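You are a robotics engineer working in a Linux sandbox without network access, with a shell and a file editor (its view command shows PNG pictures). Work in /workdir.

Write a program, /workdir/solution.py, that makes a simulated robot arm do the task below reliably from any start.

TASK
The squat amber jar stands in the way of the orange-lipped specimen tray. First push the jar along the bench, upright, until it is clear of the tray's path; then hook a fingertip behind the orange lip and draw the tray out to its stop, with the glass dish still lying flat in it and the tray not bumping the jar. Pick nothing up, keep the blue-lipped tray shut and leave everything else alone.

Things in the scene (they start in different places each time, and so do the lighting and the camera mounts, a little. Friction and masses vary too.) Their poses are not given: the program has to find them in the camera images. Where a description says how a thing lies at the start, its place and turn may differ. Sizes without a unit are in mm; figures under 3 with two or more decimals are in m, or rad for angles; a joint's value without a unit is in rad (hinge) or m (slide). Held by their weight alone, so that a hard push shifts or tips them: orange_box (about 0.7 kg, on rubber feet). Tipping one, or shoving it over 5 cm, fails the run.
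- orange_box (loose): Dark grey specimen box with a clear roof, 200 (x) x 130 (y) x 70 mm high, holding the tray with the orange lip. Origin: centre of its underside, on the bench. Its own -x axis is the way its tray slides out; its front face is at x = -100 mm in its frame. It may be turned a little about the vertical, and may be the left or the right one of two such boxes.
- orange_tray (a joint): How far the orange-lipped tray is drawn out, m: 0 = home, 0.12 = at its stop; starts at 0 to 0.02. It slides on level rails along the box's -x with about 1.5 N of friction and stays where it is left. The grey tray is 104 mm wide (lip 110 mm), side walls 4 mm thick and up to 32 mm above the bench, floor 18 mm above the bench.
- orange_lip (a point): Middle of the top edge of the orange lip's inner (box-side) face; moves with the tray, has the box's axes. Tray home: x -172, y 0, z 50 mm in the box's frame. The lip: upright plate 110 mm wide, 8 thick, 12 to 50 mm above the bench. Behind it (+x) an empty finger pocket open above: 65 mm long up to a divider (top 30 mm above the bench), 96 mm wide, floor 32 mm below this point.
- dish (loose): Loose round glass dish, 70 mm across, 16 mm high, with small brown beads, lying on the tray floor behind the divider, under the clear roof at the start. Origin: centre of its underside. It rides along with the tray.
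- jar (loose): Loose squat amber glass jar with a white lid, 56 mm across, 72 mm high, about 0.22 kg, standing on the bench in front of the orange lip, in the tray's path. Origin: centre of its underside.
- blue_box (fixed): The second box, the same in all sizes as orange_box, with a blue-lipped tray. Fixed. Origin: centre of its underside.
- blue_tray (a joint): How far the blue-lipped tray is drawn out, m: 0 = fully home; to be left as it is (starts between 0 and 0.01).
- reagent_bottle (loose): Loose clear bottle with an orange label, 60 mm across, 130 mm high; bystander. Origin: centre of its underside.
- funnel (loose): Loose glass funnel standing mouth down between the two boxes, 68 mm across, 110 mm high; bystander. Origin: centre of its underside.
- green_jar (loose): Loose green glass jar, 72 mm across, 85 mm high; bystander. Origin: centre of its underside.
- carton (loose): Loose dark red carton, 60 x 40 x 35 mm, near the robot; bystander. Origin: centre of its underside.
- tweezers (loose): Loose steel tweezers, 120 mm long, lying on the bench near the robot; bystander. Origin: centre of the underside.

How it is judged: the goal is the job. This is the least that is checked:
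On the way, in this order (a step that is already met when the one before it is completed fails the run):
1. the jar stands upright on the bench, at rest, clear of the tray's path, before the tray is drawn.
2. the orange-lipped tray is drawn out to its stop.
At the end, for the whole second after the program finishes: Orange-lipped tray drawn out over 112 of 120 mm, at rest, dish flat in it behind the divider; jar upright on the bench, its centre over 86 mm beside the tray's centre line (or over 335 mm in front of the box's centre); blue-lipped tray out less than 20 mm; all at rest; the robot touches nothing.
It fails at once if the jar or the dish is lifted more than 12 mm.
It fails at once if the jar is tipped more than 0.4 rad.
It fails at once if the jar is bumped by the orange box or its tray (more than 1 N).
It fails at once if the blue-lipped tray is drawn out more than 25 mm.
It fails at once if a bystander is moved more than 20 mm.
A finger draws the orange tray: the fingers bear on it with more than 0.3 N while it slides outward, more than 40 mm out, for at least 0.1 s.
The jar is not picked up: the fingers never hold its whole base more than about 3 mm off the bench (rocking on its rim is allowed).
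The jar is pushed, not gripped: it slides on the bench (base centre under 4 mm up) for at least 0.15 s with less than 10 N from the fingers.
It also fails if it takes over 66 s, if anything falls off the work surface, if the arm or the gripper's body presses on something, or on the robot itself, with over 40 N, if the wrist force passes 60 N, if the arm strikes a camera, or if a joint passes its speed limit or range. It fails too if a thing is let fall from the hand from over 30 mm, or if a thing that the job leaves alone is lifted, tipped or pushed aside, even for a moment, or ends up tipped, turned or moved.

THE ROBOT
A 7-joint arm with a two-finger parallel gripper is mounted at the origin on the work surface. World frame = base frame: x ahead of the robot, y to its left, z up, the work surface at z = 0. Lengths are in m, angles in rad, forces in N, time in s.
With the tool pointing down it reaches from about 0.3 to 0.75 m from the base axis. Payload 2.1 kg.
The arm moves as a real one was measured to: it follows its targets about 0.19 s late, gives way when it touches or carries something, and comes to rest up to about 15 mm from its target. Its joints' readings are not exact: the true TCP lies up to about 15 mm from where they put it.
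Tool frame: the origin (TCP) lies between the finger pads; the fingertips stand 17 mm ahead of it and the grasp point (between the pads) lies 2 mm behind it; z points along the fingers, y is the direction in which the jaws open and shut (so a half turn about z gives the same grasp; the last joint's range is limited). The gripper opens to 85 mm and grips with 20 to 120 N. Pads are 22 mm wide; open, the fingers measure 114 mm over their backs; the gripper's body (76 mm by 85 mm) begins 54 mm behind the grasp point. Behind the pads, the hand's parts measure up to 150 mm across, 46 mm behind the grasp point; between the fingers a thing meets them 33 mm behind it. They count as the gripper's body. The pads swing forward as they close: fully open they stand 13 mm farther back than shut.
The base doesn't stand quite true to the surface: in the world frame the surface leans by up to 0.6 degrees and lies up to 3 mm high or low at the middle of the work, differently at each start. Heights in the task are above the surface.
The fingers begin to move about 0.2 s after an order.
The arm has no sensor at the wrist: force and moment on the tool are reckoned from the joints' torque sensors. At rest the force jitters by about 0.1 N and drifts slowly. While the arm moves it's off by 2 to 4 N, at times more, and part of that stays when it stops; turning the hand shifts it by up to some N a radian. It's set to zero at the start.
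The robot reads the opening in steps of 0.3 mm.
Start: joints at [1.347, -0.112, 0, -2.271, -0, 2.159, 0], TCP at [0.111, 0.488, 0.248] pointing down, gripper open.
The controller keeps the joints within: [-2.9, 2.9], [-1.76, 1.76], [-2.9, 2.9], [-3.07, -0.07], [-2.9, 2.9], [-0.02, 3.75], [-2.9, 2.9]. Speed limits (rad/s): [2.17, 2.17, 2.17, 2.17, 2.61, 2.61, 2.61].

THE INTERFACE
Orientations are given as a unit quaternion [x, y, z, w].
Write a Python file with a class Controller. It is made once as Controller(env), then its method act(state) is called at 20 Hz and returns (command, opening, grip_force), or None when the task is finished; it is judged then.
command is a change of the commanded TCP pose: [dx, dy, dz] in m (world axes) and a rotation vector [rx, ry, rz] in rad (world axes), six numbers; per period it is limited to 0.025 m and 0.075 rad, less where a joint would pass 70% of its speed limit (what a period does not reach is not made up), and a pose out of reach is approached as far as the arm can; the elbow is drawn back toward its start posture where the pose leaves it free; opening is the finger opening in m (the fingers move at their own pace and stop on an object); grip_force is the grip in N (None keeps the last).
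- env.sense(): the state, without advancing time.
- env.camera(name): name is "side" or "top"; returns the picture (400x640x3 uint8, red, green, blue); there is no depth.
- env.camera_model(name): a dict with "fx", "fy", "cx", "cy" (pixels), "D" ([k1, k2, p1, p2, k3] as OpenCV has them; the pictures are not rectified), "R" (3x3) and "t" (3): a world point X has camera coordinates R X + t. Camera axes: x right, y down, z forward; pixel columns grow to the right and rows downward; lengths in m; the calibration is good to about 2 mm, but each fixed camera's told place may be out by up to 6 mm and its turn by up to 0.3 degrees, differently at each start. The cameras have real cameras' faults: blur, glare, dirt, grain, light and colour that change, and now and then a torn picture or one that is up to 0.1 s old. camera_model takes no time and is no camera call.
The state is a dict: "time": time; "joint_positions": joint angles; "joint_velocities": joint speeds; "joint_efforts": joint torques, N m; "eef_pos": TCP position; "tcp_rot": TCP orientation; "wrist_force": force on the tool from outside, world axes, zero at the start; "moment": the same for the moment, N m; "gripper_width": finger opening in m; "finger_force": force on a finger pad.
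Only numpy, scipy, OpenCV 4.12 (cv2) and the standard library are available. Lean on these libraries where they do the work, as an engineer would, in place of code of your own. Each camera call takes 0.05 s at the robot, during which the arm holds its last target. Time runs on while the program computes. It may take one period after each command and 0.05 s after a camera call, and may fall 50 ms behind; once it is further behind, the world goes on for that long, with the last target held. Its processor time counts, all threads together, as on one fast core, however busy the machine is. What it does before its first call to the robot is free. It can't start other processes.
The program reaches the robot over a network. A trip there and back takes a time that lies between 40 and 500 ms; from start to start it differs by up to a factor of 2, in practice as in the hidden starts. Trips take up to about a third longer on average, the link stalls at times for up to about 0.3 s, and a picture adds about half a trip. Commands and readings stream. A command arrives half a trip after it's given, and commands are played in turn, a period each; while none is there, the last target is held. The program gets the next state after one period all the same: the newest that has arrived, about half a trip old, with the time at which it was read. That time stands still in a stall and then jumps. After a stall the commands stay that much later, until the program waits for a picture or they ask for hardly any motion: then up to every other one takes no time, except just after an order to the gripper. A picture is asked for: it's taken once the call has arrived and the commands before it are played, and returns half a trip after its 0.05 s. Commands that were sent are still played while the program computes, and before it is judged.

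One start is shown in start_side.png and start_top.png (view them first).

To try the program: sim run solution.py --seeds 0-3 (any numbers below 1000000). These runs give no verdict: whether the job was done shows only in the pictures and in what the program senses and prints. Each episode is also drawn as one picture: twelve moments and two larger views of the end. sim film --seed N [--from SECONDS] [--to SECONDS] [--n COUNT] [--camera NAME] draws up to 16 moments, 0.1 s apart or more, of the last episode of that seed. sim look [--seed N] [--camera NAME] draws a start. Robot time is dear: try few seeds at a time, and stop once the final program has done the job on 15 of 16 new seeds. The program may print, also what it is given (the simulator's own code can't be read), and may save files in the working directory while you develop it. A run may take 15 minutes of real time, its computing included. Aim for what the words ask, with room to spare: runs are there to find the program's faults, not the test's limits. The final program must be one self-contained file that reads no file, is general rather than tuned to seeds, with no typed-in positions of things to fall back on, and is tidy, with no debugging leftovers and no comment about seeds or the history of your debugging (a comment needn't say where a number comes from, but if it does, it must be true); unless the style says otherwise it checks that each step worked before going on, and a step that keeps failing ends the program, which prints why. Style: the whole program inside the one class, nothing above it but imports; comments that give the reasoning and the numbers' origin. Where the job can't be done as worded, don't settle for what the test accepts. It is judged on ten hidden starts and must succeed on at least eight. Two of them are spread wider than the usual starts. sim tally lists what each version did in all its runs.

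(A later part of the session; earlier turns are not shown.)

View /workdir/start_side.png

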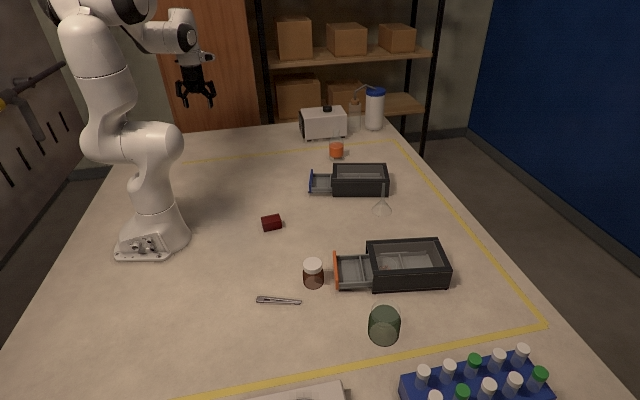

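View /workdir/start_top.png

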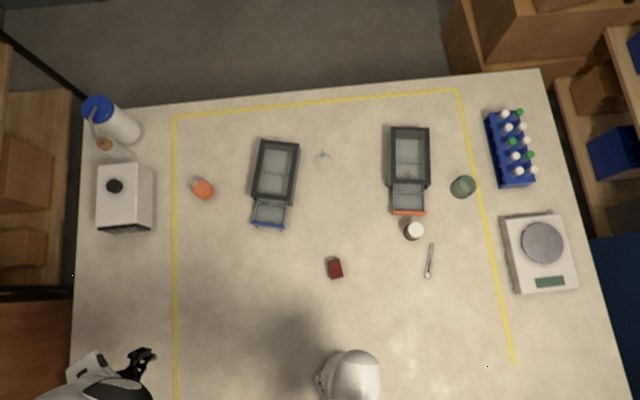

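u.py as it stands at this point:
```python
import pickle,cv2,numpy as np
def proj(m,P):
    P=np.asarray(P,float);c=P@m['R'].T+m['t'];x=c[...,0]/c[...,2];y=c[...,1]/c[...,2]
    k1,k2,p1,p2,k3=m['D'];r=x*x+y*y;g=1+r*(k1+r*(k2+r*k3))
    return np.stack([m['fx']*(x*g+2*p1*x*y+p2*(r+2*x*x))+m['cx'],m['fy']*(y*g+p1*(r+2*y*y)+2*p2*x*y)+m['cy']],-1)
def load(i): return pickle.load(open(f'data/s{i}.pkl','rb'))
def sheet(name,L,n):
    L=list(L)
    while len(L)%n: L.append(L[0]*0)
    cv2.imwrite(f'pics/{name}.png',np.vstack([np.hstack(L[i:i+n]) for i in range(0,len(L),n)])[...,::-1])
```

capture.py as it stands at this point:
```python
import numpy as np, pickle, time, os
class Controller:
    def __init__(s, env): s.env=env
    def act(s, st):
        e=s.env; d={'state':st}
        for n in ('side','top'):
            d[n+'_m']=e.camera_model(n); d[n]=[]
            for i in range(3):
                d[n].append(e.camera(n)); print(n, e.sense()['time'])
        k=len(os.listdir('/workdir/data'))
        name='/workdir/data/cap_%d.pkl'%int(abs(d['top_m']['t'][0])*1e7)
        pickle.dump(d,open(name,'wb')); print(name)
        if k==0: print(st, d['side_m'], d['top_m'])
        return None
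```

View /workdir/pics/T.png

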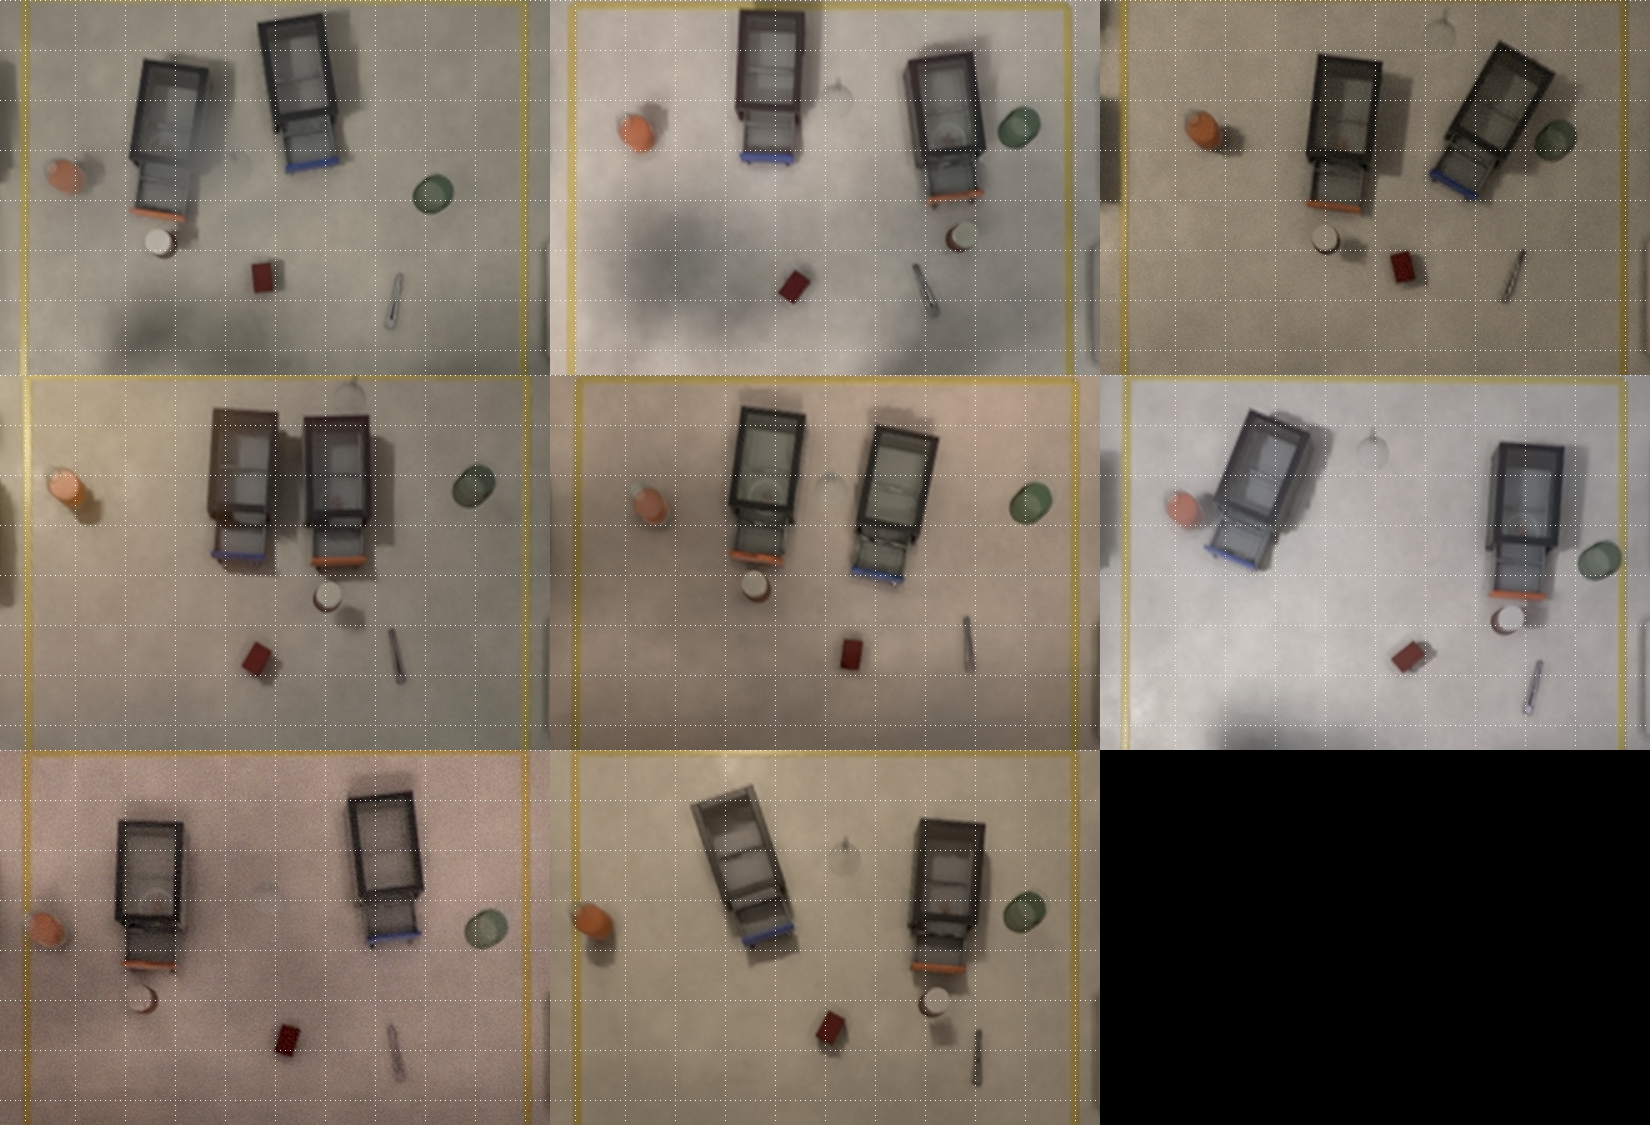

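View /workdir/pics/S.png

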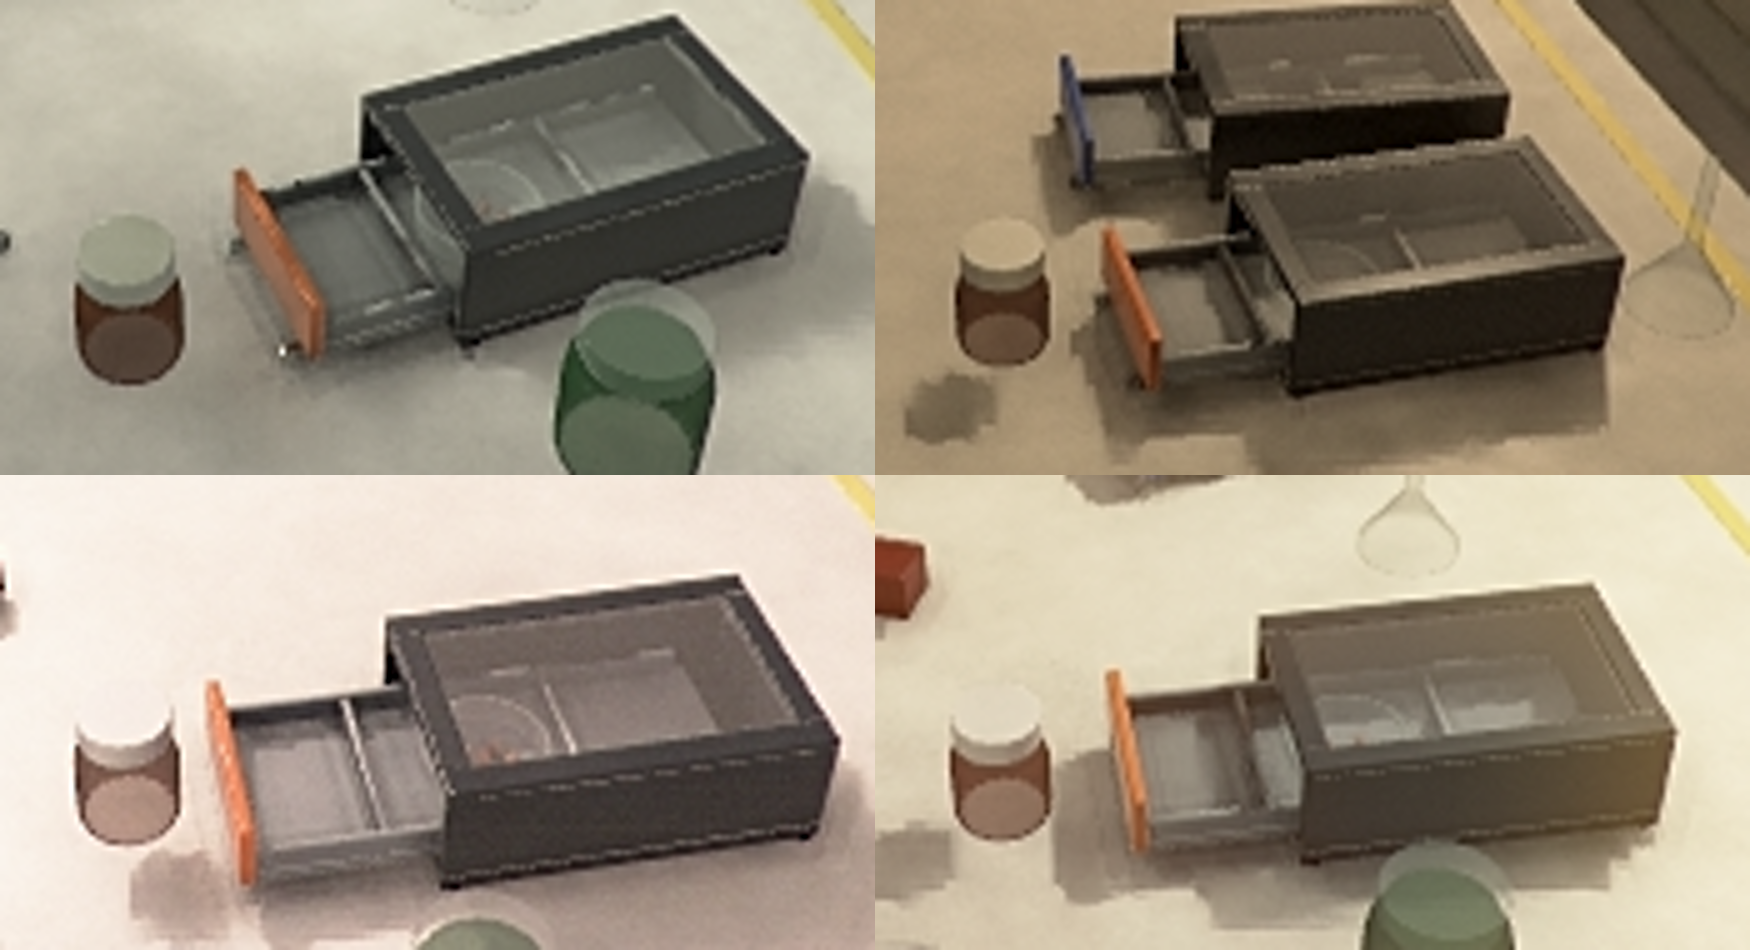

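```bash
cd /workdir; sed -i "s/; print(n, e.sense()\['time'\])//" capture.py; sim run capture.py --seeds 8-27 > o.txt; python3 - <<'E'
import re,os
for s,f in re.findall(r'seed (\d+):.*?(/workdir/data/cap_\d+.pkl)',open('o.txt').read(),re.S): os.rename(f,f'data/s{s}.pkl')
from u import *
L=[]
for i in range(8,28):
    d=load(i); im=np.median(d['top'],0).astype(np.uint8)
    X,Y=np.meshgrid(np.arange(.95,.15,-.0025),np.arange(.55,-.55,-.0025),indexing='ij')
    uv=proj(d['top_m'],np.stack([X,Y,X*0+.05],-1)).astype(np.float32)
    r=cv2.remap(im,uv,None,cv2.INTER_CUBIC); cv2.putText(r,str(i),(20,20),0,.6,(255,255,255))
    L.append(r)
sheet('T',L,4)
E
cat > exp.py <<'E'
import numpy as np, pickle
from scipy.spatial.transform import Rotation as Ro
class Controller:
    def __init__(s, env): s.env=env; s.g=s.run(); s.log=[]; s.pics=[]
    def act(s, st):
        s.st=st; r=next(s.g,None)
        s.log.append(np.r_[st['time'],s.p,st['eef_pos'],st['wrist_force'],(Ro.from_quat(st['tcp_rot'])*s.R.inv()).as_rotvec(),st['gripper_width']])
        if r is None: pickle.dump((np.array(s.log),s.pics,{n:s.env.camera_model(n) for n in('side','top')}),open('/workdir/exp.pkl','wb'))
        return r
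    def move(s,p,T,R=None,hold=1.0,lin=False):
        R=R or s.R; n=int(T*20); d=np.array(p)-s.p; w=(R*s.R.inv()).as_rotvec()
        u=np.linspace(0,1,n+1); u=np.diff(u if lin else u*u*(3-2*u))
        for k in u:
            s.p=s.p+d*k; s.R=Ro.from_rotvec(w*k)*s.R
            yield np.r_[d*k,w*k],s.o,40
        for i in range(int(hold*20)): yield np.zeros(6),s.o,40
    def pic(s): s.pics.append((s.st,s.env.camera('side'),s.env.camera('top')))
    def run(s):
        s.p=s.st['eef_pos'].copy(); s.R=Ro.from_quat(s.st['tcp_rot']); s.o=.03
        s.pic()
        R0=Ro.from_matrix(np.array([[0,1,0],[1,0,0],[0,0,-1.]]))
        yield from s.move([.42,.05,.2],2.5,Ro.from_rotvec([.3,0,0])*R0)
        yield from s.move([.42,.05,.06],1.5); s.pic()
        for i in range(90):
            yield from s.move(s.p-[0,0,.001],.05,hold=0,lin=True)
            if s.st['wrist_force'][2]>12: break
        yield from s.move(s.p,.05)
        yield from s.move([.42,.05,.04],1); s.pic()
        yield from s.move([.42,.2,.04],3,lin=True); s.pic()
        yield from s.move([.45,-.1,.1],2.5,Ro.from_rotvec([-.3,0,0])*R0); s.pic()
        s.o=0
        yield from s.move([.5,0,.05],2.5,Ro.from_rotvec([0,0,-1.57])*R0); s.pic()
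        yield from s.move([.4,0,.05],3,lin=True); s.pic()
        yield from s.move([.38,0,.05],2,lin=True)
E
sim run exp.py --seeds 5; python3 - <<'E'
import pickle,numpy as np
from u import *
l,p,m=pickle.load(open('exp.pkl','rb'))
np.set_printoptions(suppress=True,precision=1,linewidth=200)
for r in l[::5]: print('%.2f'%r[0],r[1:4]*1e3,(r[4:7]-r[1:4])*1e3,r[7:10],r[10:13]*1e3,round(r[13]*1e3,1))
L=[]
for k,n in((1,'side'),(2,'top')):
  for q in p[1:]:
    u,v=proj(m[n],q[0]['eef_pos']); c=cv2.resize(cv2.getRectSubPix(q[k],(90,90),(u,v-15)),None,fx=6,fy=6,interpolation=cv2.INTER_CUBIC);cv2.circle(c,(270,360),3,(255,0,0),-1);L.append(c)
sheet('S',L[:9],3)
E
```

View /workdir/pics/T.png

View /workdir/pics/S.png

```text
seed 5: ran (33.05 s)
  peaks (forces smoothed over 0.04 s; joint_speed as a share of its limit): {'wrist_N': 15.3, 'joint_speed': 0.38}
seed 5 drawn, picture: /workdir/pics/film_29_5.png
1 run
0.00 [111.5 487.4 249.1] [-0.4  0.5  0.1] [0. 0. 0.] [-0.4  0.  -0.3] 85.5
0.47 [123.4 470.5 247.2] [-12.   17.4   2. ] [-0.1  0.1  0.1] [-11.7   1.4  -9.4] 85.5
0.72 [149.4 433.7 243. ] [-29.   46.3   3.3] [-0.9  0.7 -0.2] [-41.8   7.2 -29. ] 53.0
0.97 [185.8 382.1 237.3] [-38.3  68.    3.8] [0.5 1.4 0.4] [-62.2  15.6 -43.3] 30.1
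1.23 [228.8 321.1 230.4] [-42.8  79.6   5.7] [-0.1 -0.8  0.1] [-72.7  21.4 -53.4] 30.1
1.48 [274.8 255.8 223.1] [-43.9  82.1   7. ] [ 0.6 -0.7  1.4] [-78.1  24.3 -58.7] 30.1
1.72 [320.1 191.7 215.9] [-45.   79.7   7.8] [-0.7  0.2  0.1] [-76.2  27.5 -60. ] 30.1
1.98 [360.9 133.8 209.4] [-41.8  68.    8.1] [-0.2 -1.8 -0.2] [-60.2  27.5 -54.1] 30.1
2.22 [393.6  87.5 204.2] [-44.   59.6   6.5] [0.2 0.2 0. ] [-40.6  22.8 -48.1] 30.1
2.48 [414.4  58.  200.9] [-37.   44.3   7.5] [-0.2 -1.   1.4] [-23.8   6.  -29.2] 30.1
2.73 [420.  50. 200.] [-16.8  17.1   5.2] [-0.8 -3.1  0.3] [ -1.3  -4.7 -16.2] 30.1
2.98 [420.  50. 200.] [-3.3  1.7  1.8] [ 1.1 -1.6  0.5] [ 2.3 -8.4 -7.5] 30.1
3.23 [420.  50. 200.] [-1.4  0.8  0.1] [ 0.3 -2.   0.7] [-0.8 -6.7 -4.5] 30.1
3.48 [420.  50. 200.] [-1.2  1.1  0.2] [-0.2 -2.3 -0.1] [-2.4 -7.8 -4.1] 30.1
3.68 [420.   50.  199.5] [-0.9  0.6  0.7] [-0.3 -2.4  0. ] [-3.4 -9.2 -4.8] 30.1
3.97 [420.   50.  185.4] [-0.7  0.3 14.5] [-0.8 -2.6  0.4] [ -5.1 -10.4  -5.3] 30.1
4.22 [420.   50.  157.3] [-1.5  0.5 38.7] [-0.  -3.3  0.9] [-1.4 -4.2 -3.3] 30.1
4.47 [420.  50. 123.] [-0.8  1.1 55.1] [ 0.9 -1.4  3.6] [ 4.8  1.6 -1.3] 30.1
4.72 [420.   50.   90.2] [-1.2  2.5 55.5] [ 1.5 -3.4  2. ] [ 8.3  1.9 -1.2] 30.1
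4.97 [420.   50.   66.8] [-1.8  3.4 44.8] [-0.2 -1.6  1.8] [10.6  3.1 -1.1] 30.1
5.22 [420.  50.  60.] [-5.2  2.9 20.9] [ 0.4 -2.   3.4] [6.4 6.9 0.2] 30.1
5.47 [420.  50.  60.] [-6.1  1.6  3.7] [ 1.8 -3.3 -0.2] [ 0.7 13.   2.7] 30.1
5.72 [420.  50.  60.] [-4.4  1.2  1.6] [ 2.  -4.1  0.1] [ 0.6 13.9  2.2] 30.1
5.97 [420.  50.  60.] [-3.7  1.3  1.5] [ 1.7 -4.1  0.3] [ 2.7 12.7  0.6] 30.1
6.22 [420.  50.  59.] [-3.5  1.6  2.2] [ 1.5 -4.2  0.4] [ 4.4 12.  -0.3] 30.1
6.82 [420.  50.  54.] [-3.1  1.8  7. ] [ 1.8 -4.1  0.6] [ 6.5 10.6 -1.9] 30.1
7.07 [420.  50.  49.] [-3.2  1.6  9.7] [ 1.4 -3.4  0.3] [ 3.4 10.2  0.4] 30.1
7.32 [420.  50.  44.] [-4.3  1.   9.5] [ 0.4 -3.9  0.6] [ 1.1 11.2  1.6] 30.1
7.57 [420.  50.  39.] [-4.7  0.9  9.4] [ 0.6 -3.2  0.6] [ 0.6 11.5  1.9] 30.1
7.82 [420.  50.  34.] [-4.6  0.9  9.5] [-0.2 -2.9  0.2] [ 0.6 11.4  2. ] 30.1
8.07 [420.  50.  29.] [-4.6  0.9  9.6] [ 0.1 -2.7  1. ] [ 0.4 11.4  2.2] 30.1
8.32 [420.  50.  24.] [-4.6  0.8  9.6] [ 0.2 -2.1  1.5] [ 0.3 11.5  2.2] 30.1
8.57 [420.  50.  19.] [-4.5  0.8  9.7] [ 1.2 -1.8  1.5] [ 0.2 11.5  2.4] 30.1
8.82 [420.  50.  14.] [-4.4  0.8  9.8] [ 0.1 -2.2  2.6] [ 0.1 11.5  2.5] 30.1
9.07 [420.  50.   9.] [-4.1  0.7 11.8] [-5.  -3.8 10. ] [ 2.5 10.2  2.3] 30.1
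9.32 [420.  50.   6.] [-4.2  0.6 14.7] [-5.5 -4.4 13.1] [9.1 8.4 1.3] 30.1
9.56 [420.  50.   6.] [-4.2  0.5 14.6] [-5.8 -4.8 14.3] [14.1  7.3  0.7] 30.1
9.82 [420.  50.   6.] [-4.2  0.5 14.6] [-5.9 -4.8 14.9] [16.   6.7 -1.1] 30.1
10.07 [420.  50.   6.] [-4.2  0.5 14.5] [-6.  -5.  15.4] [17.4  5.9 -2.8] 30.1
10.31 [420.   50.    6.2] [-4.2  0.5 14.3] [-6.  -5.3 15.5] [18.6  5.2 -4.1] 30.1
10.57 [420.   50.   13.3] [-4.2  0.5  7.1] [-6.1 -5.1 15.4] [19.8  4.5 -5.5] 30.1
10.81 [420.   50.   25.5] [-4.2  0.4 -4.9] [-5.6 -4.2 13.1] [20.   4.2 -3.5] 30.1
11.07 [420.   50.   36.5] [ -3.7   0.4 -15. ] [ 0.9 -2.3  1.6] [11.8  5.3  8.1] 30.1
11.32 [420.  50.  40.] [  1.8  -0.1 -11.8] [ 1.4 -2.2 -0.7] [ 1.8 -3.9  7.4] 30.1
11.57 [420.  50.  40.] [ 6.1 -0.5 -5.5] [ 0.5 -1.5 -1. ] [ -3.  -14.8   4.7] 30.1
11.82 [420.  50.  40.] [ 6.4 -0.7 -5.1] [ 0.  -1.4 -0.9] [ -3.4 -15.4   4.4] 30.1
12.07 [420.  50.  40.] [ 6.4 -0.8 -5. ] [ 0.1 -1.4 -0.9] [ -3.3 -15.3   4.4] 30.1
12.32 [420.   52.5  40. ] [ 6.4 -3.2 -5. ] [-0.  -1.3 -0.9] [ -3.1 -15.2   4.5] 30.1
12.82 [420.  65.  40.] [  6.3 -14.5  -5. ] [-0.3 -2.3 -0.1] [ -2.4 -14.3   4.5] 30.1
13.08 [420.   77.5  40. ] [  5.1 -16.5  -4.7] [ 1.  -3.1 -0.2] [ 1.7 -8.5  7.1] 30.1
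13.32 [420.  90.  40.] [  3.5 -17.4  -4.5] [ 2.3 -4.7 -0.6] [ 5.  -1.8 10.4] 30.1
13.58 [420.  102.5  40. ] [  1.1 -16.6  -4.3] [ 0.7 -3.8 -0.7] [ 7.3  6.2 15. ] 30.1
13.82 [420. 115.  40.] [ -0.7 -17.3  -3.9] [ 1.7 -3.3 -1.1] [ 7.3 10.8 18.3] 30.1
14.08 [420.  127.5  40. ] [ -1.6 -17.5  -3.3] [ 1.1 -4.7  0.9] [ 4.5 11.1 20.5] 30.1
14.33 [420. 140.  40.] [ -2.2 -18.   -2.3] [ 0.8 -3.6 -0.5] [ 2.4 10.5 22.1] 30.1
14.58 [420.  152.5  40. ] [ -2.4 -18.5  -0.9] [-0.2 -3.  -0.5] [ 1.1  9.2 23.1] 30.1
14.83 [420. 165.  40.] [ -2.8 -18.8   0.7] [-0.6 -3.9  1.6] [ 0.4  7.8 23.6] 30.1
15.08 [420.  177.5  40. ] [ -3.1 -19.2   2.4] [-0.6 -3.3  1.4] [ 0.2  6.2 23.6] 30.1
15.26 [420. 190.  40.] [ -3.2 -23.1   3. ] [-1.3 -2.8  1. ] [ 0.1  5.5 23.3] 30.1
15.58 [420. 200.  40.] [ -3.2 -18.9   2.9] [ 0.4 -3.3 -0.2] [ 0.3  5.5 22.6] 30.1
15.83 [420. 200.  40.] [-2.9 -8.8  3. ] [ 0.2 -2.5  0.5] [ 1.2  5.7 20.6] 30.1
16.08 [420. 200.  40.] [-3.1 -3.8  2.7] [-0.5 -3.   0.7] [ 1.4  5.9 21.1] 30.1
16.33 [420. 200.  40.] [-3.1 -3.9  2.5] [-0.4 -3.2  0.5] [ 1.2  5.9 21. ] 30.1
16.58 [420.  199.6  40.1] [-3.1 -3.6  2.4] [-0.2 -3.2  0.6] [ 1.9  5.8 21. ] 30.1
17.12 [421.2 188.1  42.4] [-4.2  8.   0.1] [-0.4 -3.3  0.9] [25.   6.1 20.6] 30.1
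17.37 [423.7 162.8  47.4] [-4.6 27.9 -5.3] [-0.7  0.2  0.5] [67.4  6.4 12.6] 30.1
17.62 [427.2 127.5  54.5] [  0.7  40.  -12.8] [-0.6 -0.4 -0.5] [89.7  1.7  8.8] 30.1
17.88 [431.4  85.7  62.9] [  5.7  47.4 -16.6] [ 0.7 -0.9 -1.1] [101.7 -11.6   7.6] 30.1
18.12 [435.9  41.   71.8] [  5.5  51.4 -17.1] [-0.1 -0.5  0.4] [109.7 -12.6   9.3] 30.1
18.38 [440.3  -3.   80.6] [  4.4  53.2 -16.1] [ 0.2  1.4 -0.6] [111.  -11.2  11.8] 30.1
18.62 [444.3 -42.6  88.5] [  1.5  49.3 -15.6] [-0.5  0.4  0.3] [105.5  -9.6  12.5] 30.1
18.88 [447.4 -74.3  94.9] [ -0.8  41.1 -14. ] [ 0.7  0.2 -0.1] [92.6 -8.  12.7] 30.1
19.12 [449.5 -94.5  98.9] [  0.1  29.8 -11.3] [-0.1  0.7 -0.7] [71.2 -7.3 12.6] 30.1
19.38 [ 450. -100.  100.] [ 1.7 12.6 -7.4] [ 1.6  1.8 -0.7] [37.6 -7.3 12.3] 30.1
19.62 [ 450. -100.  100.] [ 2.6  3.9 -5.4] [2.4 0.3 0.5] [21.8 -8.3 11.6] 30.1
19.88 [ 450. -100.  100.] [ 2.5  3.2 -5.4] [2.3 0.4 0.9] [20.2 -8.4 11.8] 30.1
20.12 [ 450. -100.  100.] [ 2.5  3.5 -5.4] [2.4 0.  0.9] [20.3 -8.3 12. ] 30.1
20.38 [450.1 -99.9  99.9] [ 2.4  3.3 -5.4] [2.3 0.1 1.1] [20.1 -8.  13.8] 30.1
20.90 [452. -96.  98.] [ 0.5 -0.5 -3.5] [ 2.2 -0.3  1.1] [10.8 -0.1 71.5] 30.1
21.15 [456.2 -87.6  93.8] [-3.1 -7.7  1.5] [ 2.5 -1.7  0.8] [-12.    9.1 161.2] 0.0
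21.40 [462.1 -75.8  87.9] [ -6.7 -13.5   8.1] [ 1.4 -0.5  0.2] [-32.1  13.4 233.3] 0.0
21.65 [469.1 -61.9  80.9] [ -8.6 -17.3  10.8] [ 0.9 -1.8  0.3] [-40.4  17.2 278.3] 0.0
21.90 [476.5 -47.   73.5] [ -9.1 -20.4  11.2] [0.9 0.2 0.2] [-44.7  19.1 299.3] 0.0
22.15 [483.8 -32.3  66.2] [ -9.7 -21.4  11.2] [ 1.2 -0.  -0.1] [-46.5  24.2 297.8] 0.0
22.40 [490.4 -19.1  59.6] [-11.1 -20.2  11.3] [ 2.5 -2.1  1.2] [-44.5  35.2 274.1] 0.0
22.65 [495.7  -8.6  54.3] [-10.5 -17.4  10.5] [ 2.5 -1.1  1.1] [-37.7  36.7 228.8] 0.0
22.90 [499.1  -1.8  50.9] [ -8.4 -13.2   7.7] [ 2.9 -2.4  0.1] [-27.6  27.5 161.3] 0.0
23.15 [500.   0.  50.] [-5.7 -7.7  4.5] [ 2.7 -3.3 -0.4] [-14.8  15.7  72.9] 0.0
23.40 [500.   0.  50.] [-4.5 -5.   2.9] [ 2.  -2.9  1.8] [-9.  10.7 27.8] 0.0
23.65 [500.   0.  50.] [-4.2 -4.3  3. ] [ 2.  -3.1  1.2] [-8.6 10.3 21.6] 0.0
23.90 [500.   0.  50.] [-4.2 -3.5  3. ] [ 2.2 -3.7  1. ] [-8.2 10.2 20.7] 0.0
24.14 [498.3   0.   50. ] [-2.5 -2.7  3. ] [ 1.7 -4.1  0.8] [-7.9 10.2 20.4] 0.0
24.67 [490.   0.  50.] [ 5.8 -2.3  3. ] [ 1.7 -4.2  0.5] [-7.2 10.2 19.8] 0.0
24.92 [481.7   0.   50. ] [12.3 -2.2  1.6] [ 3.1 -3.1  0. ] [-6.6 11.6 19. ] 0.0
25.17 [473.3   0.   50. ] [14.1 -2.1 -3.2] [ 5.  -3.   0.3] [-6.  15.  18.3] 0.0
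25.42 [465.   0.  50.] [14.9 -1.9 -5.2] [ 4.  -2.3 -0.1] [-5.  16.9 17.6] 0.0
25.67 [456.7   0.   50. ] [15.1 -1.7 -4.8] [ 4.2 -1.9  0.7] [-3.8 16.7 16.8] 0.0
25.92 [448.3   0.   50. ] [15.  -1.5 -4.7] [ 3.9 -1.8 -0. ] [-2.7 16.8 16.2] 0.0
26.16 [440.   0.  50.] [15.2 -1.4 -4.8] [ 4.6 -2.   0.2] [-1.7 17.1 15.6] 0.0
26.42 [431.7   0.   50. ] [14.8 -1.3 -4.8] [ 5.9 -1.3 -0.1] [-0.8 17.3 15. ] 0.0
26.67 [423.3   0.   50. ] [14.8 -1.1 -4.8] [ 5.2 -0.9  0.2] [-0.  17.6 14.5] 0.0
26.92 [415.   0.  50.] [14.7 -1.  -4.8] [4.1 0.5 0.6] [ 0.7 17.8 14.1] 0.0
27.17 [406.7   0.   50. ] [14.6 -0.9 -4.9] [ 5.4 -0.9 -0.5] [ 1.4 18.  13.6] 0.0
27.42 [400.  -0.  50.] [12.9 -0.8 -4.9] [ 3.9 -1.6  0.2] [ 2.  18.3 13.2] 0.0
27.67 [400.  -0.  50.] [ 5.2 -0.7 -4.7] [ 3.7 -1.7  0.3] [ 2.5 18.5 13. ] 0.0
27.92 [400.  -0.  50.] [ 3.7 -0.6 -3.8] [ 4.  -1.9 -0.8] [ 2.8 17.1 12.9] 0.0
28.17 [400.  -0.  50.] [ 3.8 -0.6 -3.7] [ 3.9 -1.9 -0.7] [ 2.9 16.9 12.7] 0.0
28.42 [399.5  -0.   50. ] [ 4.3 -0.6 -3.7] [ 3.8 -1.8 -0.6] [ 3.  16.9 12.7] 0.0
28.94 [397.  -0.  50.] [ 6.5 -0.6 -3.8] [ 3.9 -1.6 -0.6] [ 3.1 17.1 12.5] 0.0
29.19 [394.5  -0.   50. ] [ 7.  -0.6 -4.2] [ 3.8 -1.9 -0.3] [ 3.2 17.7 12.4] 0.0
29.44 [392.  -0.  50.] [ 7.  -0.5 -4.2] [ 3.8 -1.7 -0.2] [ 3.3 17.9 12.4] 0.0
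29.69 [389.5  -0.   50. ] [ 7.  -0.5 -4.2] [ 3.2 -1.9  0.1] [ 3.5 17.9 12.3] 0.0
29.94 [387.  -0.  50.] [ 7.  -0.5 -4.2] [ 2.7 -2.7  0.8] [ 3.6 17.9 12.2] 0.0
30.19 [384.5  -0.   50. ] [ 7.  -0.5 -4.2] [ 3.9 -2.6  0.6] [ 3.8 18.  12.2] 0.0
30.44 [382.  -0.  50.] [ 6.9 -0.4 -4.2] [ 4.5 -1.6  0.9] [ 3.9 18.1 12.1] 0.0
30.69 [380.  -0.  50.] [ 6.4 -0.4 -4.2] [ 4.5 -1.3  0.7] [ 4.  18.1 12.1] 0.0
30.94 [380.  -0.  50.] [ 4.1 -0.4 -4.1] [ 4.9 -1.1 -0.5] [ 4.1 18.2 12. ] 0.0
31.19 [380.  -0.  50.] [ 3.7 -0.4 -3.8] [ 4.8 -1.  -0.4] [ 4.1 17.7 12. ] 0.0
31.44 [380.  -0.  50.] [ 3.7 -0.4 -3.8] [ 4.8 -1.1 -0.3] [ 4.1 17.6 12. ] 0.0
31.69 [380.  -0.  50.] [ 3.7 -0.4 -3.8] [ 4.7 -1.1 -0.3] [ 4.2 17.6 12. ] 0.0
```

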